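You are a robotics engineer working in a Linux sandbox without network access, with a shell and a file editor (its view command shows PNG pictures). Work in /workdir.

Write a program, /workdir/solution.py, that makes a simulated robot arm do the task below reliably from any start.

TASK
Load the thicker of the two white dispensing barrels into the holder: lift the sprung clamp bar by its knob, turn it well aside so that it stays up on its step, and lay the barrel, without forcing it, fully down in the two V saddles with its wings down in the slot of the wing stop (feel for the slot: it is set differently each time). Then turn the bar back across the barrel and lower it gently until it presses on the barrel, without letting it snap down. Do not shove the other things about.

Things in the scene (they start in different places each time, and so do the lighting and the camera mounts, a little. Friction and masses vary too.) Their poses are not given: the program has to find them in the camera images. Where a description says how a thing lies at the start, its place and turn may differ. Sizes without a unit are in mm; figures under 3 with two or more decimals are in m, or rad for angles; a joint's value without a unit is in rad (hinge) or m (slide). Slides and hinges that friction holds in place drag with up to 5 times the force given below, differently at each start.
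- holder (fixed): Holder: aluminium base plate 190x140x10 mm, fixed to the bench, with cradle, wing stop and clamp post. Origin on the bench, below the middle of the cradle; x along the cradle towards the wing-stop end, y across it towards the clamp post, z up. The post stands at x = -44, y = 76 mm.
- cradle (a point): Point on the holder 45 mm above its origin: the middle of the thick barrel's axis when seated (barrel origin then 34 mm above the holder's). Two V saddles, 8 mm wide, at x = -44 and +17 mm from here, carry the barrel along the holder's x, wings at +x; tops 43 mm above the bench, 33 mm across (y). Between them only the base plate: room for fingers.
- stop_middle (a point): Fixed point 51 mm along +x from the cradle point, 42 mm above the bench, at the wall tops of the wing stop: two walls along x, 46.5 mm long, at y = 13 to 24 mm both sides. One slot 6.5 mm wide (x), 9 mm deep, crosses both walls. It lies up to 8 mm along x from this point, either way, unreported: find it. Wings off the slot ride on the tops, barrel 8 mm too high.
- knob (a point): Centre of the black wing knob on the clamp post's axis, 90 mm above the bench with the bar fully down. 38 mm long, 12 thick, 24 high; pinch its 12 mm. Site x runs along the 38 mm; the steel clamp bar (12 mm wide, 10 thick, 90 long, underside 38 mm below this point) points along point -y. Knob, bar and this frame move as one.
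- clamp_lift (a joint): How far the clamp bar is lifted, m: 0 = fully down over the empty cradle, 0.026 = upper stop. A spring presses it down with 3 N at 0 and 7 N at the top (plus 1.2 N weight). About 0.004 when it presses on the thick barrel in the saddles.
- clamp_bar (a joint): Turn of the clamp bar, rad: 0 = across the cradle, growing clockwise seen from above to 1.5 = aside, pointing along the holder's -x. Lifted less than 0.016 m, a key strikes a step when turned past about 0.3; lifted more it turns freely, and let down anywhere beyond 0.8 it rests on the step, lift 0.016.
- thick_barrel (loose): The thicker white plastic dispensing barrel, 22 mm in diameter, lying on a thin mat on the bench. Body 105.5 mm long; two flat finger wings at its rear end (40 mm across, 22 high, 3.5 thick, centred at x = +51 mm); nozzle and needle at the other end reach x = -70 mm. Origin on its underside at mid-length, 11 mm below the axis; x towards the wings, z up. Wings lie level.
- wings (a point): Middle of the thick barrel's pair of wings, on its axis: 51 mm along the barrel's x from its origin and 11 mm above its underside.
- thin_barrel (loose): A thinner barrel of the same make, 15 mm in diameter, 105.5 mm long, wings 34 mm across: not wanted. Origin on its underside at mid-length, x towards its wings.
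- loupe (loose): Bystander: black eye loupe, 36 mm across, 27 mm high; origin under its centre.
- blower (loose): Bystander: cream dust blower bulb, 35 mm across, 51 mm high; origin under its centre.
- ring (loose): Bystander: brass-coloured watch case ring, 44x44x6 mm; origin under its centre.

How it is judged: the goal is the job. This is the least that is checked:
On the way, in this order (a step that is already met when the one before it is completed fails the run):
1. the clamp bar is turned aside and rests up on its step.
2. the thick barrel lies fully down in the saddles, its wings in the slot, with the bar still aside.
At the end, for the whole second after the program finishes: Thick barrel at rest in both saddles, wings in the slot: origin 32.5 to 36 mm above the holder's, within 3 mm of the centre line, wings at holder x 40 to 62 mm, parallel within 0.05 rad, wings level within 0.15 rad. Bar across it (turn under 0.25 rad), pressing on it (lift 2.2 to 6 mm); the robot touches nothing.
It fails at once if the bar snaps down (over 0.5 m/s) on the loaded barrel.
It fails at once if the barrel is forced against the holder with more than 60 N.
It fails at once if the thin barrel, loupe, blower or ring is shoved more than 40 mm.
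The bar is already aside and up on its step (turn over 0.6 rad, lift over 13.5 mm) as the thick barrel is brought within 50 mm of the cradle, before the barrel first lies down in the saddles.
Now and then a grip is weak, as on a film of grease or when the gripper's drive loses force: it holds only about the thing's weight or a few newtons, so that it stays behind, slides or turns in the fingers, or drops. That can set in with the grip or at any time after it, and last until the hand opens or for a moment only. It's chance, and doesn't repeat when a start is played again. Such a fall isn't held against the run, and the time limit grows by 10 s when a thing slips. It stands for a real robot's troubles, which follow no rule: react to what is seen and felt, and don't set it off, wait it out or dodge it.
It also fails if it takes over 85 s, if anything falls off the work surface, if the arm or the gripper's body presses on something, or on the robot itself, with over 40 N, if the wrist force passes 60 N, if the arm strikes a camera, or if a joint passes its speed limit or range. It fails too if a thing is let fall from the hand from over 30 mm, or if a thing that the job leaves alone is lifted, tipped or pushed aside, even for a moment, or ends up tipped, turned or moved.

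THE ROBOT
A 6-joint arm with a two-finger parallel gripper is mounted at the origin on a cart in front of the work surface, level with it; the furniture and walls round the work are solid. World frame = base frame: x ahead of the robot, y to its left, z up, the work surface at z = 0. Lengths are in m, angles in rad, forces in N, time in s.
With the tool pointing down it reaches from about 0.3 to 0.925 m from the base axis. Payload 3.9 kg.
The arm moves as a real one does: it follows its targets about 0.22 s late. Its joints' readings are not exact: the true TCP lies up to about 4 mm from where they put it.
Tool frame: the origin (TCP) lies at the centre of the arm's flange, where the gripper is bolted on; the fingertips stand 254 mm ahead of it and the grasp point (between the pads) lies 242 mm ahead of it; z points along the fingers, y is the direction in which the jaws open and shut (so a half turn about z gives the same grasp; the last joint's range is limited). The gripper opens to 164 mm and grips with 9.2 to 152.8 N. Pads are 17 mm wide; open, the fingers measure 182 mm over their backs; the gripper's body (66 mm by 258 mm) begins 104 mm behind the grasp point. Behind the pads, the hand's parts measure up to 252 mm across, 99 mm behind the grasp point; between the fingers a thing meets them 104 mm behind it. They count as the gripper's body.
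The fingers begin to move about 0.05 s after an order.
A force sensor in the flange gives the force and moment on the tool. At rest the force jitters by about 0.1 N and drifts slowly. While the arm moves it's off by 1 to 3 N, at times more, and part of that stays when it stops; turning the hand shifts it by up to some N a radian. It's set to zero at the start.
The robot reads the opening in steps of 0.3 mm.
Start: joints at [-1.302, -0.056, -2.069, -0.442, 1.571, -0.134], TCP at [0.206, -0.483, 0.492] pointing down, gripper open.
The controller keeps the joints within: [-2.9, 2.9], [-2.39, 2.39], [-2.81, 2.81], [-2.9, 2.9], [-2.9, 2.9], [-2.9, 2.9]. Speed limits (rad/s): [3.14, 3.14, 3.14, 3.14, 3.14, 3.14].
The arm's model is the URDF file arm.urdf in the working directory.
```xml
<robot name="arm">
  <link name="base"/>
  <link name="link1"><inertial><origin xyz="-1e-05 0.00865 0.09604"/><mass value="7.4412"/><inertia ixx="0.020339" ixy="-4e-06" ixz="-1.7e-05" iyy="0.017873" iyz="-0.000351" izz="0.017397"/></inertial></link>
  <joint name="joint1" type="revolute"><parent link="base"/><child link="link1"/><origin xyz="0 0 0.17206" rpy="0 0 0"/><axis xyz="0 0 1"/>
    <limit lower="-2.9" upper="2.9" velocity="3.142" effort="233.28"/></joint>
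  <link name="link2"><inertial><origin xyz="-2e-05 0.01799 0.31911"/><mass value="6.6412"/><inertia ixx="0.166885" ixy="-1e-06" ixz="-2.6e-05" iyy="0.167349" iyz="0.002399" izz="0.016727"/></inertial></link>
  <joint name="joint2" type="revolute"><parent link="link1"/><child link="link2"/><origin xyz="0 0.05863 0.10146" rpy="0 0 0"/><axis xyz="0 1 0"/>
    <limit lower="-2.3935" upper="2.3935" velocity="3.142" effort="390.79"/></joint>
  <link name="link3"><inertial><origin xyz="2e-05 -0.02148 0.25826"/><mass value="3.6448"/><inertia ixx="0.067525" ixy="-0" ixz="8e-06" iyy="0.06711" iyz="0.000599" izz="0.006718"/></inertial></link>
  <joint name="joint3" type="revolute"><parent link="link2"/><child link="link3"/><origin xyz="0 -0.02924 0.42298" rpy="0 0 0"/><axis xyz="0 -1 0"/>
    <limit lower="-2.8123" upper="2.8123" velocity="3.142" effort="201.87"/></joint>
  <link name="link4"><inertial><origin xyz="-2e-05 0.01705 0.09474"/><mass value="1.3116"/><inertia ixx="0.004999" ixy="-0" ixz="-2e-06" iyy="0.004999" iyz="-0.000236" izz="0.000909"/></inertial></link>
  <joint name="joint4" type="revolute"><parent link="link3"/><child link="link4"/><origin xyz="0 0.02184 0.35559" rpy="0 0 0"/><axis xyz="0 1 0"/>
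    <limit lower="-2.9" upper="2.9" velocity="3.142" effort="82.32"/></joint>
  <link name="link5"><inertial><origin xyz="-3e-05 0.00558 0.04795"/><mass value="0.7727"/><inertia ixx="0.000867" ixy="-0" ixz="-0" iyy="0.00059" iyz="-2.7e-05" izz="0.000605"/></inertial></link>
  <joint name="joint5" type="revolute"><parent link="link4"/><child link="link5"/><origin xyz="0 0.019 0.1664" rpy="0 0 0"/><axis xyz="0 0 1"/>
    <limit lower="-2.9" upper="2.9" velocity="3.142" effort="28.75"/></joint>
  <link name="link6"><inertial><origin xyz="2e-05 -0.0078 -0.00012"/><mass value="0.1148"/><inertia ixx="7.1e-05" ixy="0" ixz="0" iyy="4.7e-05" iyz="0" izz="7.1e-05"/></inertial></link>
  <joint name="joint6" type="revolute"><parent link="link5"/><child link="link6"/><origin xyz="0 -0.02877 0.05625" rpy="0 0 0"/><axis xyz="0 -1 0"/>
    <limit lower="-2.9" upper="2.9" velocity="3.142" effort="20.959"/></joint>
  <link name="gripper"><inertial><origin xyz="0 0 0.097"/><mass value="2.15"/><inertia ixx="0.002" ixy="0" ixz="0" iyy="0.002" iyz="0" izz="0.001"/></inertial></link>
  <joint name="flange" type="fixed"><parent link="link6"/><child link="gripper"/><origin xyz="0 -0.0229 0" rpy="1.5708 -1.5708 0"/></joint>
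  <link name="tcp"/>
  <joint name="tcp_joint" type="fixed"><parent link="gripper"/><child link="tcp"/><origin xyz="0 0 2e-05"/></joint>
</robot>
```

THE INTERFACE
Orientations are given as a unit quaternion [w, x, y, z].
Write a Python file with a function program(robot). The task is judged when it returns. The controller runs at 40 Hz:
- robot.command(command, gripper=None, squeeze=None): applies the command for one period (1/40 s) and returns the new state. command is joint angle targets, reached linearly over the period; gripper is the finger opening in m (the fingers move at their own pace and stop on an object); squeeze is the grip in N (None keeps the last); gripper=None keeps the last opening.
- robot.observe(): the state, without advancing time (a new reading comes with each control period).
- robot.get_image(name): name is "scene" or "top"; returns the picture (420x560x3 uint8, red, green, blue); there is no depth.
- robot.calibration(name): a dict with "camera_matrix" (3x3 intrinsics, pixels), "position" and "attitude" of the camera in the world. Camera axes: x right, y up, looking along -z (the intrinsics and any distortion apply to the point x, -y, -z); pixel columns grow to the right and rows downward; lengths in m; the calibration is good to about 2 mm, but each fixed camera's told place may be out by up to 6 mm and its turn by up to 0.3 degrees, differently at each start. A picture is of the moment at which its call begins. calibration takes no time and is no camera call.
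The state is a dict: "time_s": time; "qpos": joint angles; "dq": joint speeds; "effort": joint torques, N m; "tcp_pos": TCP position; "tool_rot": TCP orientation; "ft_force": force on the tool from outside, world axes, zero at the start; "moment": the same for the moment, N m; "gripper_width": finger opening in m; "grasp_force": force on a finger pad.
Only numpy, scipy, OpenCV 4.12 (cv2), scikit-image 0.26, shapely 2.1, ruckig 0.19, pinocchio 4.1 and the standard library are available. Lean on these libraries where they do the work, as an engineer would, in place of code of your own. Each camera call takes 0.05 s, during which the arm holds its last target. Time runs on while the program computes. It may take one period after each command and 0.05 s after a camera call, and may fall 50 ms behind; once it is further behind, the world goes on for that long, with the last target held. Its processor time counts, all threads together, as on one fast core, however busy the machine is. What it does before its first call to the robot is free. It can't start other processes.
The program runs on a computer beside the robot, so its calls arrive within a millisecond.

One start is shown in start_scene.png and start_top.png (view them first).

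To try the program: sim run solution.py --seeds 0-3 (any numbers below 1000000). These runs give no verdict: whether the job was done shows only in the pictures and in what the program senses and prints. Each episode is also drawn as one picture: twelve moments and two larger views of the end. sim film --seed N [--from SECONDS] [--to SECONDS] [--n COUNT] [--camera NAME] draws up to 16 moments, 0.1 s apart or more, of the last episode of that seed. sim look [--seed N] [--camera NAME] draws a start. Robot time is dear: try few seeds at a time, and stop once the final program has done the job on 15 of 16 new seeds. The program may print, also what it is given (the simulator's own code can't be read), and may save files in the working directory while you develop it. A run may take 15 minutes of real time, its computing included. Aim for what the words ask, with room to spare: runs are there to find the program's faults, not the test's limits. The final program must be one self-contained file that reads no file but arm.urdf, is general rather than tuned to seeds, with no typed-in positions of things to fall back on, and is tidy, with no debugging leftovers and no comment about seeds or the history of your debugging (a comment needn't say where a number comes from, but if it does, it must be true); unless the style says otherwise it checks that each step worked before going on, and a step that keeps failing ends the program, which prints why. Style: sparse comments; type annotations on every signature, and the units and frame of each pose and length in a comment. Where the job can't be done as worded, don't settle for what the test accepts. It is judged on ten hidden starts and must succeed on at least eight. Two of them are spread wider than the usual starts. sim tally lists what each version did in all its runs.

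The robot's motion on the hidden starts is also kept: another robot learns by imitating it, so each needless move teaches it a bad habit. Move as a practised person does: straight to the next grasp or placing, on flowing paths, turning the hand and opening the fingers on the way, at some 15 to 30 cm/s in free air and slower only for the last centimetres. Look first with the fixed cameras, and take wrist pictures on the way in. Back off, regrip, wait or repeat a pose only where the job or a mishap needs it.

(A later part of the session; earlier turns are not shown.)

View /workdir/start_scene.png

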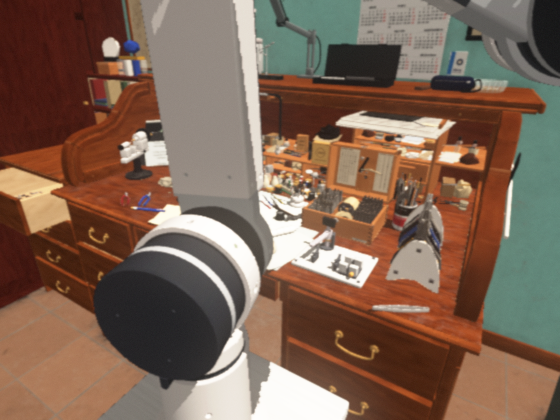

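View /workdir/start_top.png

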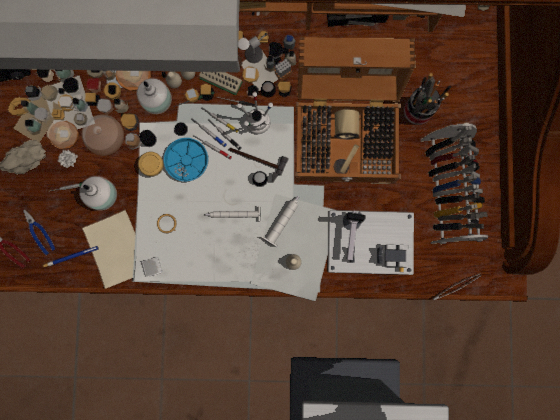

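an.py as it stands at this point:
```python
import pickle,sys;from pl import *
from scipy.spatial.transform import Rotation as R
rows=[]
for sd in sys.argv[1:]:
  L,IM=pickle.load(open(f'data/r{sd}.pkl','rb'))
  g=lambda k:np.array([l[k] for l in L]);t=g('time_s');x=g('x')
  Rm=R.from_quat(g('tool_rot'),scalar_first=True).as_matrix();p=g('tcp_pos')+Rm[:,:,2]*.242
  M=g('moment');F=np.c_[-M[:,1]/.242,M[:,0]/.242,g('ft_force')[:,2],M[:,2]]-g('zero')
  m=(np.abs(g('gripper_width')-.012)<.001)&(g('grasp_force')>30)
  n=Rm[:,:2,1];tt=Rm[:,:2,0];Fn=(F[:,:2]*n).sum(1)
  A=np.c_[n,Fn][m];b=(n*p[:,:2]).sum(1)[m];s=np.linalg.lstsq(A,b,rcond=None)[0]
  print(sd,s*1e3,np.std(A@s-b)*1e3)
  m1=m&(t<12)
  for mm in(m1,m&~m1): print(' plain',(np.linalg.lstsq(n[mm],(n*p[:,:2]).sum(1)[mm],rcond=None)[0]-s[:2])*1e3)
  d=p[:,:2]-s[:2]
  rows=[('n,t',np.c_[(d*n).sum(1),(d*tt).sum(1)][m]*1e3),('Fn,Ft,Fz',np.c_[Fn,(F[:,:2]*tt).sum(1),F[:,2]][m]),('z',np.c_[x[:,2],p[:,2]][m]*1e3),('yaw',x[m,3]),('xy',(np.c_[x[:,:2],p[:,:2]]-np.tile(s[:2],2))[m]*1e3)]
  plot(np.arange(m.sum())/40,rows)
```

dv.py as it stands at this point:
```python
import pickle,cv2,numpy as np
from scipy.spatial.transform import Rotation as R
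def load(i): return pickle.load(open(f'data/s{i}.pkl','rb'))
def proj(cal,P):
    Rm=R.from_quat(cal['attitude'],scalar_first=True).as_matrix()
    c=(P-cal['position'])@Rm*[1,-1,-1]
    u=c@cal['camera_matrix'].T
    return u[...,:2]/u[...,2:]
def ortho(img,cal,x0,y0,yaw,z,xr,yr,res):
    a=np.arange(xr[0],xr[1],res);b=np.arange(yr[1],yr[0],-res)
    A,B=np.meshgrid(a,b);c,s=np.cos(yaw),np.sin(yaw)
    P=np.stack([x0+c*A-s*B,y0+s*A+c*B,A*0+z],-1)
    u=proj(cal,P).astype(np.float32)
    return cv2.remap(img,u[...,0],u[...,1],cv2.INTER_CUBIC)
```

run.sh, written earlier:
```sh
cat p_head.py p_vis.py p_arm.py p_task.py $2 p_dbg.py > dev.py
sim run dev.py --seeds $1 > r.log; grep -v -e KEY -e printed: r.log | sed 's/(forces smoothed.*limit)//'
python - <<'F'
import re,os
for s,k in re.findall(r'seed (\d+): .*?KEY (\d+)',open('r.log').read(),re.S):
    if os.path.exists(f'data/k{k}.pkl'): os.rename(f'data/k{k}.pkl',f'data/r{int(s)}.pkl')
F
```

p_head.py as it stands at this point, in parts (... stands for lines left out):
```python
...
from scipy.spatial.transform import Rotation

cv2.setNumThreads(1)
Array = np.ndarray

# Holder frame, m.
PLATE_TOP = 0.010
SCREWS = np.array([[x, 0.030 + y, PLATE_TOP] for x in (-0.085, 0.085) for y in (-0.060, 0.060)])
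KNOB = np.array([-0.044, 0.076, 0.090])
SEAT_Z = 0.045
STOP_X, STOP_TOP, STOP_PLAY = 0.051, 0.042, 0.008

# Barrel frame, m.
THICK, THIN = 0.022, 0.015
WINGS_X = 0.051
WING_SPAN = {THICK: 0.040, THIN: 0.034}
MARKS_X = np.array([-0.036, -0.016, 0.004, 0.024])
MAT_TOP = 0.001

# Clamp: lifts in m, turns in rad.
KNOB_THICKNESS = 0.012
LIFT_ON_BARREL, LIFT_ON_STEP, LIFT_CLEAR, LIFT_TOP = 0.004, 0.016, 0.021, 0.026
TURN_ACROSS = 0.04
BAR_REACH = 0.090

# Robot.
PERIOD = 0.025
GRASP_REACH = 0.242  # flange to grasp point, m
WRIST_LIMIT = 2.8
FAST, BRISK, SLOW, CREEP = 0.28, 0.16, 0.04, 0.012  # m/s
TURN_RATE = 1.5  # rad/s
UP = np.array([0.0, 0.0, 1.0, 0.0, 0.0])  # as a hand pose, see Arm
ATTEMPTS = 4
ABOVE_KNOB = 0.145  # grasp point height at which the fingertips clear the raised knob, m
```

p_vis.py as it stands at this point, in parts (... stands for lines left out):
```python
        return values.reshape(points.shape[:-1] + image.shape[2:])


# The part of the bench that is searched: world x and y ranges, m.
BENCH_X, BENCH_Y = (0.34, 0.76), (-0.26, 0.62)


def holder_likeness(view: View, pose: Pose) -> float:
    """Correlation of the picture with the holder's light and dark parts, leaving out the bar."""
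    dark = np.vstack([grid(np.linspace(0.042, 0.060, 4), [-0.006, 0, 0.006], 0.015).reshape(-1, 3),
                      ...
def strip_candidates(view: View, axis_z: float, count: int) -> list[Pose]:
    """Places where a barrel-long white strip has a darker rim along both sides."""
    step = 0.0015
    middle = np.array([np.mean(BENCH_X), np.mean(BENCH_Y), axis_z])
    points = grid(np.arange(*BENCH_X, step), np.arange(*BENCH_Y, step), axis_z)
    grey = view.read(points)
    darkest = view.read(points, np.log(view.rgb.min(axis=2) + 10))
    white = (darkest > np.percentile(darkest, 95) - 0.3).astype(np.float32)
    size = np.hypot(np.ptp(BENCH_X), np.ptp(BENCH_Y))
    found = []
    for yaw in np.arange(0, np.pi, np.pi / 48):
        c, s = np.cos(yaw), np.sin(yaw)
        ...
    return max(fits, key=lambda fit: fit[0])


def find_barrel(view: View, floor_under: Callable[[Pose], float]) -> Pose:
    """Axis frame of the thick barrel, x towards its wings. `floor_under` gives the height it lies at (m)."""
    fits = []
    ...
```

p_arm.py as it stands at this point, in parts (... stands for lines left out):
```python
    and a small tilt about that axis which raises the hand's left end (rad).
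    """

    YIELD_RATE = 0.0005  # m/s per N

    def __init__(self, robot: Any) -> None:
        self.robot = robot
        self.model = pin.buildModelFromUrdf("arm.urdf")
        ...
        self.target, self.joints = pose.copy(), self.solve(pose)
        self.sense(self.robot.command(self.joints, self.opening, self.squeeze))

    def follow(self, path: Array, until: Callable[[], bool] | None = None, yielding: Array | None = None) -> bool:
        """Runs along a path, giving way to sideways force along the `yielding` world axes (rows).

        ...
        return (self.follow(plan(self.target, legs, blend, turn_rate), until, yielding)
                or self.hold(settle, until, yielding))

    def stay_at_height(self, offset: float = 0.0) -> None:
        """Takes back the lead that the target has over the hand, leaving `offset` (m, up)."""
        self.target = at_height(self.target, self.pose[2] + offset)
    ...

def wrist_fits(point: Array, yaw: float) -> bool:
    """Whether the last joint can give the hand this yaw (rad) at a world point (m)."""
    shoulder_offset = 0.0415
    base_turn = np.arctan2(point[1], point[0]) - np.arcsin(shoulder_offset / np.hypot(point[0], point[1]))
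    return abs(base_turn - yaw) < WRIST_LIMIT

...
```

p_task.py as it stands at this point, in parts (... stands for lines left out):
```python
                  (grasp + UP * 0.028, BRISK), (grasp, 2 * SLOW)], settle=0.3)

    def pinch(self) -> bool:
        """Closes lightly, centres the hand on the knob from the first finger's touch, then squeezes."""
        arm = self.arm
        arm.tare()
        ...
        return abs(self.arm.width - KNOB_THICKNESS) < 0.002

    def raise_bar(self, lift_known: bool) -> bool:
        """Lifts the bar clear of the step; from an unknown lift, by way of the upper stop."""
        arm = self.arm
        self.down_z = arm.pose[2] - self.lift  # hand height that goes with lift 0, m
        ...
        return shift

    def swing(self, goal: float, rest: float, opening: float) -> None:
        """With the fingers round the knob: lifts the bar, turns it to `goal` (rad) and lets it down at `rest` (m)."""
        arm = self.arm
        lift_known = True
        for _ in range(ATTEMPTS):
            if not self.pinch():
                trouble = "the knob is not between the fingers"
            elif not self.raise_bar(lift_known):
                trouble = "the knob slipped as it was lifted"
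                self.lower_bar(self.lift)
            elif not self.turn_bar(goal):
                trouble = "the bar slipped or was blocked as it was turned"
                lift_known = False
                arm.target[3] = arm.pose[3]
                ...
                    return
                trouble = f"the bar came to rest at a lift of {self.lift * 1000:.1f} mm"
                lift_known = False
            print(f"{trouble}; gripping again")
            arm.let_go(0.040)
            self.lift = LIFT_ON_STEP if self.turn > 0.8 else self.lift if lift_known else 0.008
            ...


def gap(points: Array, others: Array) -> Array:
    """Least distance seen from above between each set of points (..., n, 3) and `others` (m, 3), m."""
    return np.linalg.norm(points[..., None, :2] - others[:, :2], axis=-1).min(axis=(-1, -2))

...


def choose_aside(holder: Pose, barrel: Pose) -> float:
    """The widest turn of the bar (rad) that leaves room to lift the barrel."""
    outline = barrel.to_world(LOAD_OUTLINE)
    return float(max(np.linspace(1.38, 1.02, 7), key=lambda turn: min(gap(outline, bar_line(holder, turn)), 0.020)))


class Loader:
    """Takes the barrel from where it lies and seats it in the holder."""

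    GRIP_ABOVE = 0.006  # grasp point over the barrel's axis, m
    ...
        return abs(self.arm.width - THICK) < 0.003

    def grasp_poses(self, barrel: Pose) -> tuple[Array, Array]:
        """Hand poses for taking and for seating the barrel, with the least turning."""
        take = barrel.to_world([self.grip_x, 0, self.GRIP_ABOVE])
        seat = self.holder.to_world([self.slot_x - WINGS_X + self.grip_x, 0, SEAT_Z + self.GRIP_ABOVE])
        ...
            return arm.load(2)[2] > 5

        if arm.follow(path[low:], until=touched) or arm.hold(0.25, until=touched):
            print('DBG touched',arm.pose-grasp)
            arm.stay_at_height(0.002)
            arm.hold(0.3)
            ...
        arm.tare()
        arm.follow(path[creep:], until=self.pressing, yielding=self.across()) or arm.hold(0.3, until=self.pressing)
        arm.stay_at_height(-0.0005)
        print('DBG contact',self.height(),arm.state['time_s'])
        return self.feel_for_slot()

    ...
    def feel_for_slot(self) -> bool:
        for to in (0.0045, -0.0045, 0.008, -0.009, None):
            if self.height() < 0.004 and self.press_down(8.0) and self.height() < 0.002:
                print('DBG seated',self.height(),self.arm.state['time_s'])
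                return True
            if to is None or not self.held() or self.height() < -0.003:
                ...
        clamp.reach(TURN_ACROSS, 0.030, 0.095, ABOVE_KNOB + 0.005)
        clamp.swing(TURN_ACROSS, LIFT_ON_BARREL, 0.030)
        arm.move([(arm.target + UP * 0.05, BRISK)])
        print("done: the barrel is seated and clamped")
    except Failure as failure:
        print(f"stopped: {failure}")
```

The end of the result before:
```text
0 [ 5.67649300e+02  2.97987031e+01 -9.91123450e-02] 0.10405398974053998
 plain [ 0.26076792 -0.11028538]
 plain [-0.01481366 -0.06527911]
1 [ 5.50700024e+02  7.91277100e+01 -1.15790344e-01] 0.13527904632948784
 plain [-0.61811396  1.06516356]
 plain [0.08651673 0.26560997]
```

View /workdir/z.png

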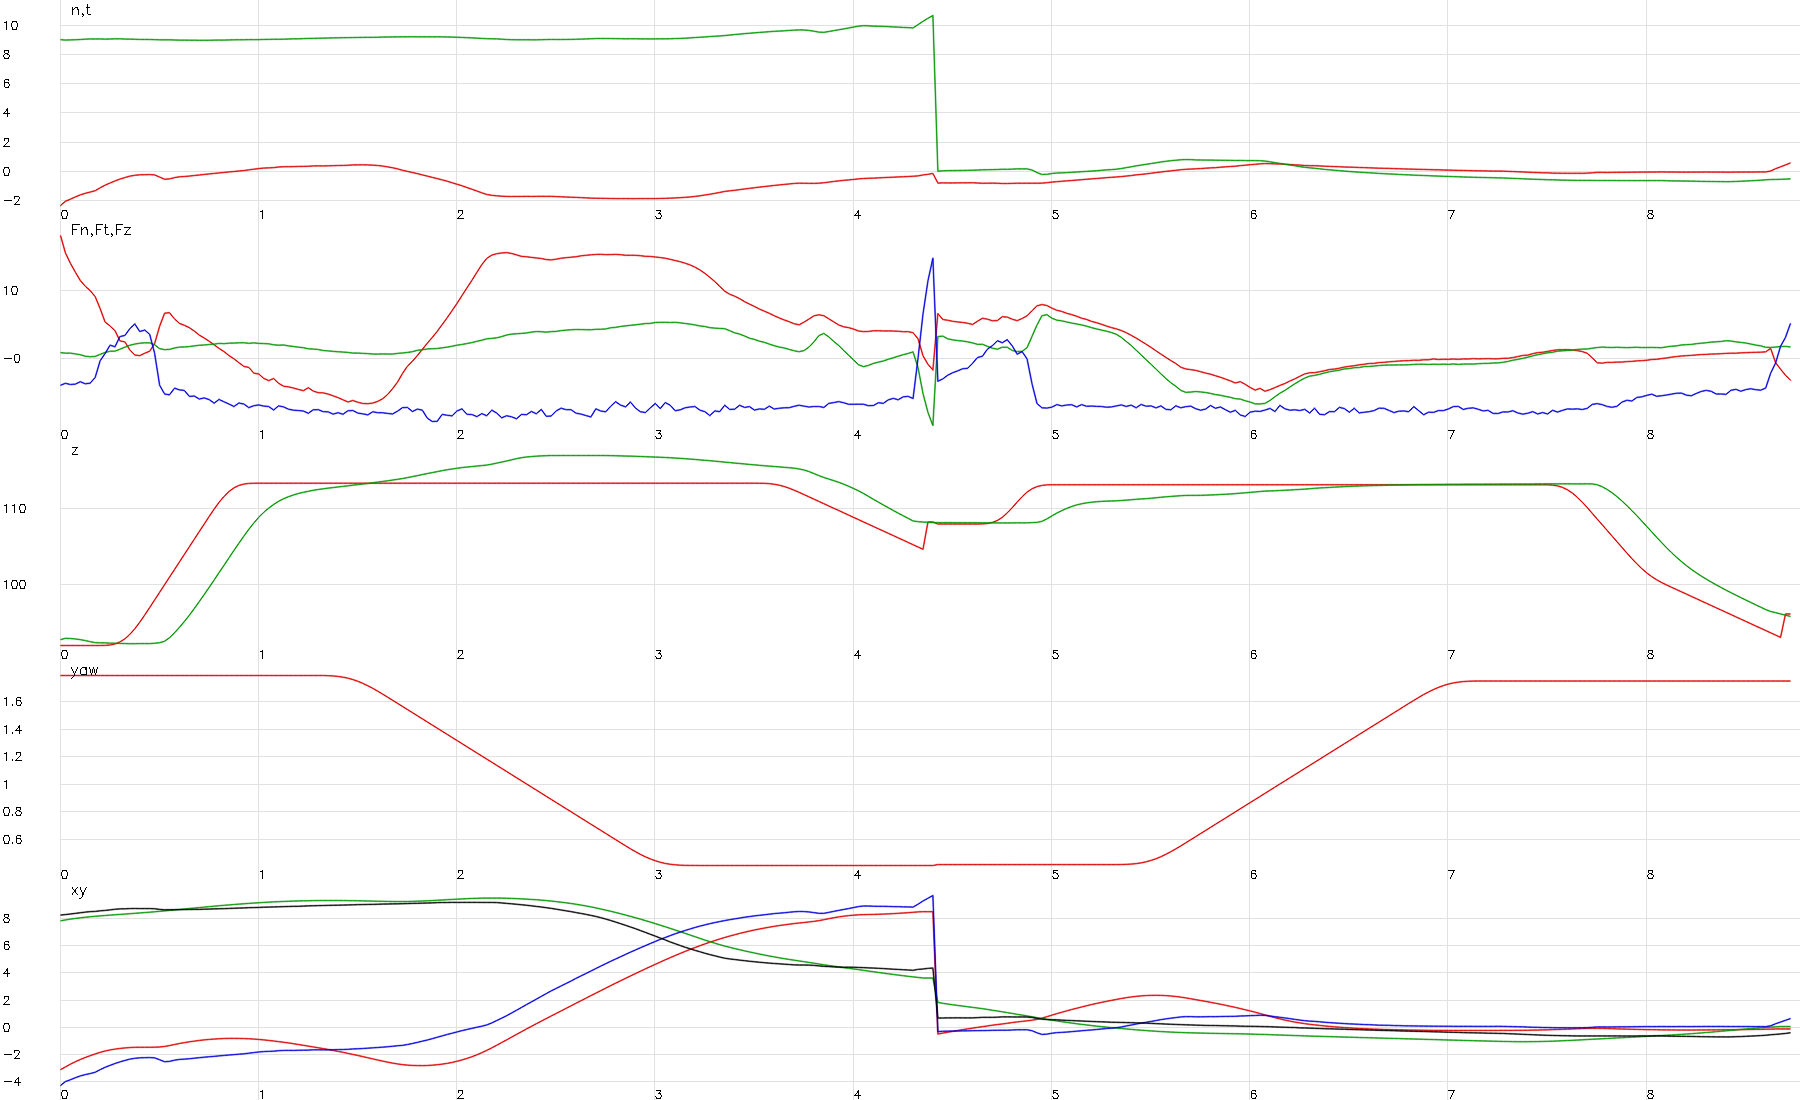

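```bash
cd /workdir; python - <<'E'
h=open('p_head.py').read()
h=h[:h.index('# Holder frame')]+'''# Holder frame, m.
PLATE_TOP = 0.010
SCREWS = np.array([[x, 0.030 + y, PLATE_TOP] for x in (-0.085, 0.085) for y in (-0.060, 0.060)])
KNOB = np.array([-0.044, 0.076, 0.090])
SADDLES_X, SADDLE_TOP = (-0.044, 0.017), 0.043
SEAT_Z = 0.045  # axis of the seated barrel
STOP_X, STOP_TOP, STOP_PLAY = 0.051, 0.042, 0.008

# Barrel frame, m.
THICK, THIN = 0.022, 0.015
WINGS_X = 0.051
WING_SPAN = {THICK: 0.040, THIN: 0.034}
MARKS_X = np.array([-0.036, -0.016, 0.004, 0.024])  # printed graduations

# Clamp: sizes and lifts in m, turns in rad.
KNOB_THICKNESS, BAR_REACH = 0.012, 0.090
LIFT_ON_BARREL, LIFT_ON_STEP, LIFT_CLEAR, LIFT_TOP = 0.004, 0.016, 0.021, 0.026
TURN_ACROSS, TURN_ON_STEP = 0.04, 0.8

# World frame, m.
MAT_TOP = 0.0025
BENCH_X, BENCH_Y = (0.34, 0.76), (-0.26, 0.62)  # the part of the bench that is searched
ABOVE_KNOB = 0.150  # grasp point height at which the fingertips clear the raised knob

# Robot.
PERIOD = 0.025  # s
GRASP_REACH = 0.242  # flange to grasp point, m
SHOULDER_OFFSET = 0.070  # of the flange to the left of the arm's plane, m
FLEX = 0.00011  # sideways give of the fingers that the joint readings miss, m/N
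WRIST_LIMIT = 2.8  # rad
FAST, BRISK, SLOW, CREEP, TOUCH = 0.28, 0.16, 0.04, 0.012, 0.006  # m/s
TURN_RATE = 1.5  # rad/s
UP = np.array([0.0, 0.0, 1.0, 0.0, 0.0])  # as a hand pose, see Arm
ATTEMPTS = 4
'''
open('p_head.py','w').write(h)
v=open('p_vis.py').read()
a=v.index('# The part of the bench');b=v.index('def holder_likeness')
v=v[:a]+v[b:]
v=v.replace("    middle = np.array([np.mean(BENCH_X), np.mean(BENCH_Y), axis_z])","    middle = np.array([np.mean(BENCH_X), np.mean(BENCH_Y), axis_z])").replace("    size = np.hypot(np.ptp(BENCH_X), np.ptp(BENCH_Y))\n","")
a=v.index('def find_barrel')
v=v[:a]+'''def support_height(holder: Pose, barrel: Pose) -> float:
    """Height of the middle of a barrel's underside (m) where it lies: on the mat, the plate or the cradle."""
    x, y, _ = holder.to_local(barrel.to_world(grid(np.linspace(-0.052, 0.052, 36), [0], 0)[:, 0])).T
    heights = np.where((np.abs(x) < 0.095) & (np.abs(y - 0.030) < 0.070), PLATE_TOP, MAT_TOP)
    on_saddle = (np.abs(x[:, None] - SADDLES_X).min(axis=1) < 0.006) & (np.abs(y) < 0.018)
    on_stop = (np.abs(x - STOP_X) < 0.025) & (np.abs(y) < 0.026)
    cradle = np.minimum(SEAT_Z - THICK / 2 + 2 * np.abs(y), SADDLE_TOP)
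    heights = np.where(on_saddle | on_stop, cradle, heights)
    return float(heights.reshape(2, -1).max(axis=1).mean())


def find_barrel(view: View, holder: Pose) -> Pose:
    """Axis frame of the thick barrel, x towards its wings."""
    fits = []
    for strip in strip_candidates(view, MAT_TOP + THICK / 2, 8):
        floor = MAT_TOP
        for _ in range(2):
            thick, pose = fit_barrel(view, strip, THICK, floor)
            floor, assumed = support_height(holder, pose), floor
            if floor == assumed:
                break
        if thick > 2.9:
            fits.append((thick - 0.4 * fit_barrel(view, strip, THIN, floor)[0], pose))
    if not fits:
        raise Failure("the thick barrel is not to be seen")
    return max(fits, key=lambda fit: fit[0])[1]
'''
open('p_vis.py','w').write(v)
s=open('p_arm.py').read()
a=s.index('    def follow(');b=s.index('    def stay_at_height')
s=s[:a]+'''    def follow(self, path: Array, until: Condition | None = None, steer: Steering | None = None) -> bool:
        """Runs along a path, each pose amended by `steer`. Returns True if `until` cut it short."""
        for pose in path:
            self.step(pose if steer is None else steer(pose))
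            if until is not None and until():
                return True
        return False

    def hold(self, seconds: float, until: Condition | None = None, steer: Steering | None = None) -> bool:
        return self.follow(np.tile(self.target, (round(seconds / PERIOD), 1)), until, steer)

    def move(self, legs: Sequence[tuple[Array, float]], until: Condition | None = None,
             steer: Steering | None = None, blend: float = 0.45, turn_rate: float = TURN_RATE,
             settle: float = 0.25) -> bool:
        """Follows planned legs and gives the arm `settle` s to catch up. Returns True if cut short."""
        path = plan(self.target, legs, blend, turn_rate)
        return self.follow(np.vstack([path, np.tile(path[-1], (round(settle / PERIOD), 1))]), until, steer)

'''+s[b:]
s=s.replace("    YIELD_RATE = 0.0005  # m/s per N\n\n","").replace("    shoulder_offset = 0.0415\n","").replace("shoulder_offset","SHOULDER_OFFSET")
open('p_arm.py','w').write(s)
h=open('p_head.py').read().replace("Array = np.ndarray\n","Array = np.ndarray\nCondition = Callable[[], bool]\nSteering = Callable[[Array], Array]\n")
open('p_head.py','w').write(h)
E
cat > p_task.py <<'E'


class Clamp:
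    """Works the clamp bar by its knob, and feels where the post stands while doing so."""

    GRIP_ABOVE = 0.002  # grasp point over the knob's centre, m

    def __init__(self, arm: Arm, holder: Pose) -> None:
        self.arm, self.holder = arm, holder
        self.turn, self.lift = 0.0, 0.0  # rad, m
        self.across_yaw = 0.0  # hand yaw that goes with turn 0, rad
        self.down_z = 0.0  # grasp point height that goes with lift 0 in the present grip, m
        self.seen = holder.to_world(KNOB)[:2]  # the post by camera, world x and y in m
        self.post = self.seen.copy()  # the post by touch, likewise
        self.felt: list[Array] = []  # world x, y (m) and yaw (rad) of the pads while they held the knob
        self.grip_began = 0  # index into felt

    def grasp_pose(self) -> Array:
        return hand_pose(np.r_[self.post, KNOB[2] + self.lift + self.GRIP_ABOVE], self.across_yaw - self.turn)

    def reach(self, goal: float, opening: float, pass_at: float) -> None:
        """Brings the open fingers round the knob from height `pass_at` (m), ready to turn it to `goal` (rad)."""
        arm = self.arm
        self.across_yaw = min((yaw for yaw in half_turns(self.holder.yaw)
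                               if wrist_fits(self.post, yaw - self.turn) and wrist_fits(self.post, yaw - goal)),
                              key=lambda yaw: abs(yaw - self.turn - arm.target[3]))
        grasp = self.grasp_pose()
        legs = [(at_height(grasp, pass_at), FAST), (grasp + UP * 0.026, BRISK), (grasp, 2 * SLOW)]
        if arm.target[2] < pass_at:
            on_the_way = arm.target + (grasp - arm.target) * [0.3, 0.3, 0, 0.5, 1]
            legs = [(arm.target + UP * 0.035, BRISK), (at_height(on_the_way, pass_at), BRISK)] + legs
        arm.grip(opening)
        arm.move(legs, settle=0.3)

    def held(self, tolerance: float = 0.002) -> bool:
        return abs(self.arm.width - KNOB_THICKNESS) < tolerance

    def about_post(self, pose: Array) -> Array:
        """Steers a pose so that the pads circle the post, which lies where the jaws' mid-planes cross."""
        arm = self.arm
        if self.held(0.0008):
            self.felt.append(np.r_[arm.pose[:2] + FLEX * arm.load(1)[:2], arm.pose[3]])
        if len(self.felt) == self.grip_began:
            return np.r_[arm.target[:2], pose[2:]]
        felt = np.array(self.felt)
        along = np.c_[np.cos(felt[:, 2]), np.sin(felt[:, 2])]
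        jaws = np.c_[-along[:, 1], along[:, 0]]
        misses = np.sum(jaws * (felt[:, :2] - self.seen), axis=1)
        self.post = self.seen + np.linalg.solve(jaws.T @ jaws + 0.01 * np.eye(2), jaws.T @ misses)
        radius = np.mean(np.sum(along * (felt[:, :2] - self.post), axis=1)[self.grip_began:])
        shift = self.post + radius * heading(pose[3])[:2] - arm.target[:2]
        return np.r_[arm.target[:2] + np.clip(0.3 * shift, -SLOW * PERIOD, SLOW * PERIOD), pose[2:]]

    def pinch(self) -> bool:
        """Closes lightly, centres the hand on the knob from the first finger's touch, then squeezes."""
        arm = self.arm
        arm.tare()
        arm.grip(0.0, 10.0)
        jaw = heading(arm.target[3] + np.pi / 2)
        for _ in range(round(2.5 / PERIOD)):
            slack = (arm.width - KNOB_THICKNESS) / 2
            if slack < 0.0008:
                break
            push = arm.load(1)[:3] @ jaw
            shift = 0.0
            if abs(push) > 3:
                shift = (arm.pose - arm.target)[:3] @ jaw + np.sign(push) * slack + FLEX * push
            arm.step(arm.target + hand_pose(jaw * np.clip(shift, -SLOW * PERIOD, SLOW * PERIOD), 0))
        arm.grip(0.0, 45.0)
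        self.grip_began = len(self.felt)
        arm.hold(0.2, steer=self.about_post)
        self.down_z = arm.pose[2] - self.lift
        return self.held()

    def raise_bar(self, lift_known: bool) -> bool:
        """Lifts the bar clear of the step; from an unknown lift, by way of the upper stop."""
        arm = self.arm
        goal = self.down_z + LIFT_CLEAR if lift_known else arm.pose[2] + LIFT_TOP + 0.002
        at_stop = arm.move([(at_height(arm.target, goal), SLOW if lift_known else CREEP)],
                           until=lambda: arm.load(2)[2] < -13, steer=self.about_post, blend=0.3, settle=0.2)
        if at_stop:
            self.down_z = arm.pose[2] - LIFT_TOP
            arm.stay_at_height()
            arm.move([(at_height(arm.target, self.down_z + LIFT_CLEAR), SLOW)], steer=self.about_post, blend=0.3)
        return self.held() and (at_stop or lift_known) and arm.load(5)[2] < -5

    def turn_bar(self, goal: float) -> bool:
        """Turns the lifted bar to `goal` (rad). Stops if the bar sinks in the fingers or is blocked."""
        arm = self.arm

        def trouble() -> bool:
            if not self.held(0.003):
                return True
            self.turn = self.across_yaw - arm.pose[3]
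            return arm.load()[2] - arm.load(16)[2] > 3 or abs(arm.load()[3]) > 0.7

        end = hand_pose(arm.target[:3], self.across_yaw - goal)
        return not arm.move([(end, SLOW)], until=trouble, steer=self.about_post, turn_rate=0.9, settle=0.1)

    def lower_bar(self, rest: float) -> float:
        """Lets the bar down towards lift `rest` until the spring's pull is gone. Returns the lift there, m."""
        arm = self.arm
        unloaded = min(arm.load(6)[2] + 6, 0.5)
        near = at_height(arm.target, min(self.down_z + rest + 0.005, arm.target[2]))
        arm.move([(near, 0.75 * SLOW), (at_height(near, self.down_z + rest - 0.007), 0.8 * CREEP)],
                 until=lambda: arm.load(2)[2] > unloaded, steer=self.about_post, blend=0.3)
        arm.stay_at_height()
        if self.held():
            self.turn = self.across_yaw - arm.pose[3]
        return float(arm.pose[2] - self.down_z)

    def swing(self, goal: float, rest: float, opening: float) -> None:
        """With the fingers round the knob: lifts the bar, turns it to `goal` (rad) and lets it down at `rest` (m)."""
        arm = self.arm
        lift_known = True
        for _ in range(ATTEMPTS):
            if not self.pinch():
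                trouble = "the knob is not between the fingers"
            elif not self.raise_bar(lift_known):
                trouble = "the knob slipped as it was lifted"
                self.lower_bar(self.lift)
            elif not self.turn_bar(goal):
                trouble, lift_known = "the bar slipped or was blocked as it was turned", False
                arm.target[3] = arm.pose[3]
                self.lower_bar(LIFT_ON_STEP if self.turn > TURN_ON_STEP else LIFT_ON_BARREL)
            else:
                lift = self.lower_bar(rest)
                print('DBG rest',round(lift*1e3,1),round(self.turn,3),arm.state['time_s'])
                # Once turned that far the bar can only be on its step, however it sat in the fingers.
                if self.held() and (self.turn > TURN_ON_STEP or abs(lift - rest) < 0.0018):
                    self.lift = rest
                    arm.let_go(opening)
                    return
                trouble, lift_known = f"the bar came to rest at a felt lift of {lift * 1000:.1f} mm", False
            print(f"{trouble}; gripping again")
            arm.let_go(0.040)
            if self.turn > TURN_ON_STEP:
                self.lift, lift_known = LIFT_ON_STEP, True
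            elif not lift_known:
                self.lift = LIFT_ON_STEP / 2
            arm.move([(self.grasp_pose(), 2 * SLOW)], settle=0.35)
        raise Failure(trouble)


def bar_line(holder: Pose, turn: float) -> Array:
    """World points (m) along the clamp bar, from the post outwards."""
    along = np.linspace(0, BAR_REACH, 10)[:, None] * [-np.sin(turn), -np.cos(turn), 0]
    return holder.to_world(KNOB + along)


def gap(points: Array, others: Array) -> Array:
    """Least distance seen from above between each set of points (..., n, 3) and `others` (m, 3), m."""
    return np.linalg.norm(points[..., None, :2] - others[:, :2], axis=-1).min(axis=(-1, -2))


# Outline of the barrel with the open fingers round it, barrel frame, m.
LOAD_OUTLINE = np.array([[-0.070, 0, 0], [WINGS_X, -0.020, 0], [WINGS_X, 0.020, 0]]
                        + [[x, y, 0] for x in np.linspace(-0.052, 0.052, 9) for y in (-0.011, 0.011)]
                        + [[x, y, 0] for x in (-0.020, -0.005, 0.010) for y in (-0.026, 0.026)])


def choose_aside(holder: Pose, barrel: Pose) -> float:
    """The widest turn of the bar (rad) that leaves room to lift the barrel."""
    outline = barrel.to_world(LOAD_OUTLINE)
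    return float(max(np.linspace(1.38, 1.02, 7), key=lambda turn: min(gap(outline, bar_line(holder, turn)), 0.020)))


class Loader:
    """Takes the barrel from where it lies and seats it in the holder."""

    GRIP_ABOVE = 0.0055  # grasp point over the barrel's axis, m
    OPENING = 0.033  # m
    LIGHT, FIRM = 22.0, 60.0  # N; held lightly, the barrel pivots in the pads when one end is pushed

    def __init__(self, arm: Arm, holder: Pose, slot_x: float, bar_turn: float) -> None:
        self.arm, self.holder, self.slot_x, self.bar_turn = arm, holder, slot_x, bar_turn
        self.along, self.across = heading(holder.yaw), heading(holder.yaw + np.pi / 2)
        # As near the barrel's middle as keeps the fingers off the nearer saddle (barrel x, m).
        self.grip_x = min(0.0, WINGS_X - slot_x - 0.003)
        self.origin = np.zeros(5)  # hand pose at which the barrel was taken
        self.seat = np.zeros(5)  # hand pose at which the held barrel should be seated

    def held(self) -> bool:
        return abs(self.arm.width - THICK) < 0.003

    def height(self) -> float:
        """How far the hand is above the seat pose, m."""
        return float(self.arm.pose[2] - self.seat[2])

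    def travel(self) -> float:
        """How far the hand is from the seat pose along the holder's x, m."""
        return float((self.arm.pose - self.seat)[:3] @ self.along)

    def grasp_poses(self, barrel: Pose) -> tuple[Array, Array]:
        """Hand poses for taking and for seating the barrel, with the least turning."""
        take = barrel.to_world([self.grip_x, 0, self.GRIP_ABOVE])
        seat = self.holder.to_world([self.slot_x - WINGS_X + self.grip_x, 0, SEAT_Z + self.GRIP_ABOVE])
        swing = wrap(self.holder.yaw - barrel.yaw)
        now = self.arm.target[3]
        yaw, swing = min(((yaw, s) for yaw in half_turns(barrel.yaw) for s in swing + 2 * np.pi * np.arange(-1, 2)
                          if wrist_fits(take, yaw) and wrist_fits(seat, yaw + s)),
                         key=lambda way: abs(way[0] - now) + abs(way[1]) + abs(way[0] + way[1] - now))
        # The hand's long body comes down to the height of the raised knob: lean it away if they would meet.
        knob = Pose(take, yaw).to_local(self.holder.to_world(KNOB))
        meets = abs(knob[0]) < 0.060 and abs(knob[1]) < 0.155 and take[2] < 0.035
        lean = 0.12 * np.sign(knob[1]) * meets
        return tuple(hand_pose(point - heading(a + np.pi / 2) * lean * self.GRIP_ABOVE, a, lean)
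                     for point, a in ((take, yaw), (seat, yaw + swing)))

    def approach(self, grasp: Array) -> list[tuple[Array, float]]:
        """Legs down to just over a grasp, keeping high until the knob is passed."""
        start = at_height(self.arm.target, max(self.arm.target[2], ABOVE_KNOB))
        way = (grasp - start)[:2]
        length = max(np.linalg.norm(way), 1e-3)
        share = np.clip(((self.holder.to_world(KNOB)[:2] - start[:2]) @ way / length + 0.06) / length, 0, 1)
        return [(start, BRISK), (at_height(start + share * (grasp - start), ABOVE_KNOB), FAST),
                (at_height(grasp, 0.105), FAST), (grasp + UP * 0.022, BRISK)]

    def close(self) -> bool:
        self.arm.grip(0.0, self.LIGHT)
        self.arm.hold(0.6, until=lambda: self.arm.width < THICK + 0.001)
        self.arm.hold(0.1)
        return self.held()

    def take(self, barrel: Pose) -> bool:
        arm = self.arm
        grasp, seat = self.grasp_poses(barrel)
        arm.grip(self.OPENING)
        path = plan(arm.target, self.approach(grasp) + [(grasp, SLOW)])
        low = int(np.argmax(path[:, 2] < grasp[2] + 0.016))
        arm.follow(path[:low])
        arm.tare()

        def touched() -> bool:
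            return arm.load(2)[2] > 5

        if arm.follow(path[low:], until=touched) or arm.hold(0.15, until=touched):
            print('DBG touched',arm.pose-grasp)
            arm.stay_at_height(0.002)
            arm.hold(0.3)
            if arm.pose[2] > grasp[2] + 0.009:
                return False
        closed = self.close()
        self.origin, self.seat = arm.target.copy(), seat + UP * (arm.pose[2] - grasp[2])
        return closed

    def carry_path(self) -> Array:
        """The lowest arch into the cradle that clears the bystanders, the bar and the knob."""
        start, hover = self.arm.target, self.seat + UP * 0.017
        bar = bar_line(self.holder, self.bar_turn)
        outline = LOAD_OUTLINE - [self.grip_x, 0, 0]
        for height in np.arange(0.092, 0.17, 0.01):
            path = plan(start, [(at_height(start, height), BRISK), (at_height(hover, height), FAST), (hover, BRISK),
                                (self.seat + UP * 0.002, CREEP), (self.seat - UP * 0.003, TOUCH)])
            swept = np.array([Pose(p[:3], p[3] - self.seat[3] + self.holder.yaw).to_world(outline) for p in path[::3]])
            underside = path[::3, 2] - self.GRIP_ABOVE - THICK / 2
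            if not np.any((gap(swept, bar) < 0.016) & (underside < 0.090) & (underside > 0.035)
                          | (gap(swept, bar[:1]) < 0.032) & (underside < 0.128)):
                break
        return path

    def centred(self, pose: Array) -> Array:
        """Steers a pose so that the saddles may push the barrel onto the centre line."""
        push = self.arm.load(2)[:3] @ self.across
        shift = (self.arm.target - pose)[:3] @ self.across + 0.0005 * push * PERIOD
        return pose + hand_pose(self.across * shift, 0)

    def carry(self) -> bool:
        """Carries the barrel over and lowers it until it touches. False if it is lost or fouls on the way."""
        arm = self.arm
        path = self.carry_path()
        creep = len(path) - int(np.argmax(path[::-1, 2] > self.seat[2] + 0.011))
        if arm.follow(path[:creep], until=lambda: not self.held() or np.linalg.norm(arm.load()[:3]) > 14):
            arm.target = at_height(arm.target, max(arm.target[2], arm.pose[2]))
            return False
        arm.zero[:2] += arm.load(8)[:2]
        arm.zero[2] += np.clip(arm.load(8)[2], -3, 3)
        arm.grip(0.0, self.FIRM)
        arm.follow(path[creep:], until=lambda: arm.load()[2] > 3 or not self.held(), steer=self.centred)
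        arm.stay_at_height(-0.0003)
        print('DBG contact',round(self.height()*1e3,2),arm.state['time_s'])
        return self.held()

    def press(self, force: float = 7.0) -> bool:
        """Lowers the hand until it feels `force` (N). False if nothing resists: the barrel slides in the pads."""
        arm = self.arm

        def met() -> bool:
            return arm.load(2)[2] > force

        resisted = met() or arm.move([(at_height(arm.target, self.seat[2] - 0.006), TOUCH)], until=met,
                                     steer=self.centred, blend=0.15)
        arm.stay_at_height(-0.0002)
        return resisted and self.held()

    def slide(self, to: float) -> str:
        """Slides the barrel along the holder under light pressure to travel `to` (m).

        Returns "sank" or "caught" if it did so on the way, else "".
        """
        arm = self.arm
        sense = np.sign(to - self.travel())
        highest = self.height()
        for _ in range(round(4 / PERIOD)):
            load = arm.load()[:3]
            highest = max(highest, self.height())
            caught, sank = -sense * load @ self.along > 8, self.height() < highest - 0.0015
            if caught or sank or sense * (to - self.travel()) < 0 or not self.held():
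                arm.target[:3] += self.along * ((arm.pose - arm.target)[:3] @ self.along - sense * 0.0012 * caught)
                return "caught" if caught else "sank" if sank else ""
            velocity = sense * 0.006 * self.along + [0, 0, 0.001 * np.clip(load[2] - 5, -5, 6)]
            arm.step(self.centred(arm.target + hand_pose(velocity * PERIOD, 0)))
        return ""

    def between_slot_walls(self) -> bool:
        """Whether the wings catch both ways within a short travel; if so, leaves them in the middle."""
        ends = []
        for sense in (1, -1):
            if self.slide(self.travel() + sense * 0.006) != "caught":
                return False
            ends.append(self.travel())
        middle = self.arm.target.copy()
        middle[:3] += self.along * (np.mean(ends) - (middle - self.seat)[:3] @ self.along)
        self.arm.move([(middle, CREEP)], blend=0.2)
        return self.press()

    def feel_for_slot(self, height_known: bool) -> bool:
        """From first touch, works the wings into the slot. Being in shows by the height, or else by its walls."""
        def down() -> bool:
            return height_known and abs(self.height()) < 0.0016

        if down() and self.press() and down():
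            return True
        self.arm.grip(0.0, self.LIGHT)
        if not self.press():
            return False
        for to in (0.0035, -0.0035, 0.007, -0.008):
            event = self.slide(to)
            print('DBG slid',to,event,round(self.height()*1e3,2),round(self.travel()*1e3,2),self.arm.state['time_s'])
            if not self.held() or self.height() < -0.005 or (event and not self.press()):
                return False
            if event and (down() or self.between_slot_walls()):
                return True
        return False

    def regrip_in_cradle(self) -> bool:
        """Takes a fresh grip on a barrel that lies in the saddles."""
        arm = self.arm
        if not self.held() or self.height() > 0.010:
            return False
        print("the barrel is not felt to be in the slot; gripping again")
        arm.let_go(0.030)
        arm.move([(at_height(arm.target, self.seat[2] + 0.003), SLOW)], blend=0.2)
        arm.tare()
        return self.close()

    def put_down(self) -> None:
        """Frees the hand. A barrel still held aloft is first laid back where it was taken."""
        arm = self.arm
        if self.held() and self.height() > 0.010:
            arm.grip(0.0, 10.0)
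            arm.move(self.approach(self.origin + UP * 0.05), settle=0)
            arm.move([(self.origin, SLOW)], until=lambda: arm.load()[2] > 12 or not self.held())
            arm.stay_at_height()
        arm.let_go(self.OPENING)

    def stand_clear(self) -> None:
        """Takes the arm out of the top camera's view of the mat and the holder."""
        arm = self.arm
        point = np.array([BENCH_X[0], self.holder.origin[1] - 0.18, 0.21])
        yaw = min((yaw for yaw in half_turns(self.holder.yaw) if wrist_fits(point, yaw)),
                  key=lambda yaw: abs(yaw - arm.target[3]))
        arm.move([(at_height(arm.target, ABOVE_KNOB), BRISK), (hand_pose(point, yaw), FAST)], settle=0.1)

    def load(self, barrel: Pose, look_again: Callable[[], Pose]) -> None:
        for attempt in range(ATTEMPTS):
            if attempt:
                self.stand_clear()
                barrel = look_again()
                print('DBG again',self.holder.to_local(barrel.origin),wrap(barrel.yaw-self.holder.yaw))
            on_mat = barrel.origin[2] < MAT_TOP + THICK / 2 + 0.001
            if not self.take(barrel):
                trouble = "the barrel was not gripped"
            elif not self.carry():
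                trouble = "the barrel slipped on the way"
            elif self.feel_for_slot(on_mat) or (self.regrip_in_cradle() and self.feel_for_slot(False)):
                print('DBG seated',round(self.height()*1e3,2),round(self.travel()*1e3,2),round((self.arm.pose-self.seat)[:3]@self.across*1e3,2),self.arm.state['time_s'])
                self.arm.let_go(0.030)
                return
            else:
                trouble = "the wings did not go into the slot"
            print(trouble,self.arm.state['time_s'])
            self.put_down()
        raise Failure(trouble)


def program(robot: Any) -> None:
    arm = Arm(robot)
    try:
        view = arm.look()
        seen = find_holder(view)
        slot_x = guess_slot(view, seen)
        barrel = find_barrel(view, seen)
        aside = choose_aside(seen, barrel)

        clamp = Clamp(arm, seen)
        clamp.reach(aside, opening=0.046, pass_at=0.175)
        clamp.swing(aside, LIFT_ON_STEP, opening=Loader.OPENING)

        # Where the post was felt tells how far the camera's world is off the arm's.
        offset = np.r_[clamp.post - clamp.seen, 0]

        def corrected(pose: Pose) -> Pose:
            return Pose(pose.origin + offset, pose.yaw)

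        print('DBG shift',(offset*1e3).round(1),'slot',round(slot_x*1e3,1),'aside',aside,'barrel',seen.to_local(barrel.origin).round(3),round(wrap(barrel.yaw-seen.yaw),2))
        loader = Loader(arm, corrected(seen), slot_x, clamp.turn)
        loader.load(corrected(barrel), lambda: corrected(find_barrel(arm.look(), seen)))

        clamp.reach(TURN_ACROSS, opening=0.030, pass_at=ABOVE_KNOB)
        clamp.swing(TURN_ACROSS, LIFT_ON_BARREL, opening=0.030)
        arm.move([(arm.target + UP * 0.05, BRISK)])
        print("done: the barrel is seated and clamped")
    except Failure as failure:
        print(f"stopped: {failure}")
E
cat > b2.py <<'E'
exec(open('p_head.py').read()+open('p_vis.py').read()+open('p_arm.py').read()+open('p_task.py').read())
from dv import load
for i in range(16):
    d=load(i);v=View(d['top'][:2],d['top_cal']);h=find_holder(v);b=find_barrel(v,h);k=b.to_local(h.to_world(KNOB))
    print(i,h.to_local(b.origin).round(3),round(wrap(b.yaw-h.yaw),2),'knob in barrel',k.round(3),choose_aside(h,b),gap(b.to_world(LOAD_OUTLINE),bar_line(h,1.38)).round(3))
E
python b2.py; bash run.sh 1,10,12,2
```

```text
0 [-0.232  0.016  0.014] -2.4 knob in barrel [-0.179  0.083  0.076] 1.38 0.049
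1 [-0.282  0.143  0.014] -1.62 knob in barrel [0.055 0.241 0.076] 1.38 0.136
2 [-0.323 -0.025  0.014] 0.53 knob in barrel [ 0.291 -0.055  0.076] 1.38 0.155
3 [-0.304  0.033  0.014] 2.72 knob in barrel [-0.22  -0.145  0.076] 1.38 0.121
4 [-0.349 -0.001  0.014] -2.64 knob in barrel [-0.305  0.078  0.076] 1.38 0.158
5 [-0.283  0.042  0.014] 2.28 knob in barrel [-0.13  -0.203  0.076] 1.38 0.119
6 [-0.428 -0.012  0.014] -0.36 knob in barrel [0.328 0.219 0.076] 1.38 0.251
7 [-0.264 -0.058  0.014] 0.94 knob in barrel [ 0.238 -0.099  0.076] 1.38 0.122
8 [-0.24   0.103  0.014] 2.04 knob in barrel [-0.113 -0.162  0.076] 1.38 0.074
9 [-0.384  0.161  0.014] -3.08 knob in barrel [-0.334  0.104  0.076] 1.38 0.21
10 [-0.173  0.053  0.014] -1.27 knob in barrel [0.016 0.13  0.076] 1.14 0.015
11 [-0.261  0.009  0.014] -2.89 knob in barrel [-0.227 -0.01   0.076] 1.38 0.069
12 [-0.18   0.041  0.014] 2.76 knob in barrel [-0.113 -0.083  0.076] 1.38 0.019
13 [-0.228  0.     0.014] -2.42 knob in barrel [-0.189  0.065  0.076] 1.38 0.045
14 [-0.315  0.027  0.014] 0.13 knob in barrel [0.275 0.015 0.076] 1.38 0.134
15 [-0.379 -0.004  0.014] 3.06 knob in barrel [-0.327 -0.109  0.076] 1.38 0.19
seed 1: ran (27.13 s, 0.61 s of it while the program computed)
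  peaks : {'wrist_N': 13.42, 'joint_speed': 0.62}
    DBG rest 15.9 1.379 9.0583
    DBG shift [ 5.1 -7.2  0. ] slot 48.5 aside 1.38 barrel [-0.282  0.143  0.014] -1.62
    DBG contact -0.33 17.8083
    DBG seated -0.57 0.24 0.73 17.8833
    DBG rest 3.8 0.04 24.7083
    done: the barrel is seated and clamped
seed 10: ran (24.34 s, 0.64 s of it while the program computed)
  peaks : {'wrist_N': 10.35, 'joint_speed': 0.61}
    DBG rest 16.0 1.14 8.8667
    DBG shift [ 1.  -2.5  0. ] slot 45.8 aside 1.14 barrel [-0.173  0.053  0.014] -1.27
    DBG contact -0.37 15.4167
    DBG seated -0.44 -0.12 0.47 15.4417
    DBG rest 3.5 0.04 21.9167
    done: the barrel is seated and clamped
seed 12: ran (26.76 s, 0.56 s of it while the program computed)
  peaks : {'wrist_N': 20.85, 'joint_speed': 0.46}
    DBG rest 15.9 1.379 8.9833
    DBG shift [ 1.3 -3.8  0. ] slot 49.0 aside 1.38 barrel [-0.18   0.041  0.014] 2.76
    DBG contact -0.34 17.2083
    DBG seated -0.4 0.01 0.57 17.2333
    DBG rest 3.6 0.04 24.3333
    done: the barrel is seated and clamped
seed 2: ran (41.23 s, 1.3 s of it while the program computed)
  peaks : {'wrist_N': 30.08, 'joint_speed': 0.51}
    DBG rest 16.5 1.38 8.9667
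    DBG shift [-2.9 -0.4  0. ] slot 51.5 aside 1.38 barrel [-0.323 -0.025  0.014] 0.53
    DBG contact -0.07 16.0417
    the barrel is not felt to be in the slot; gripping again
    the wings did not go into the slot 20.7167
    DBG again [-0.00041064 -0.00087404  0.049809  ] -0.004912823395935462
    DBG contact 5.08 28.0167
    DBG slid 0.0035 caught 5.55 2.18 28.8417
    DBG seated 4.46 0.31 -0.4 31.5917
    DBG rest 3.1 0.04 38.7417
    done: the barrel is seated and clamped
seed 1 drawn, picture: /workdir/pics/film_25_1.png
seed 2 drawn, picture: /workdir/pics/film_25_2.png
seed 10 drawn, picture: /workdir/pics/film_25_10.png
seed 12 drawn, picture: /workdir/pics/film_25_12.png
4 run
```

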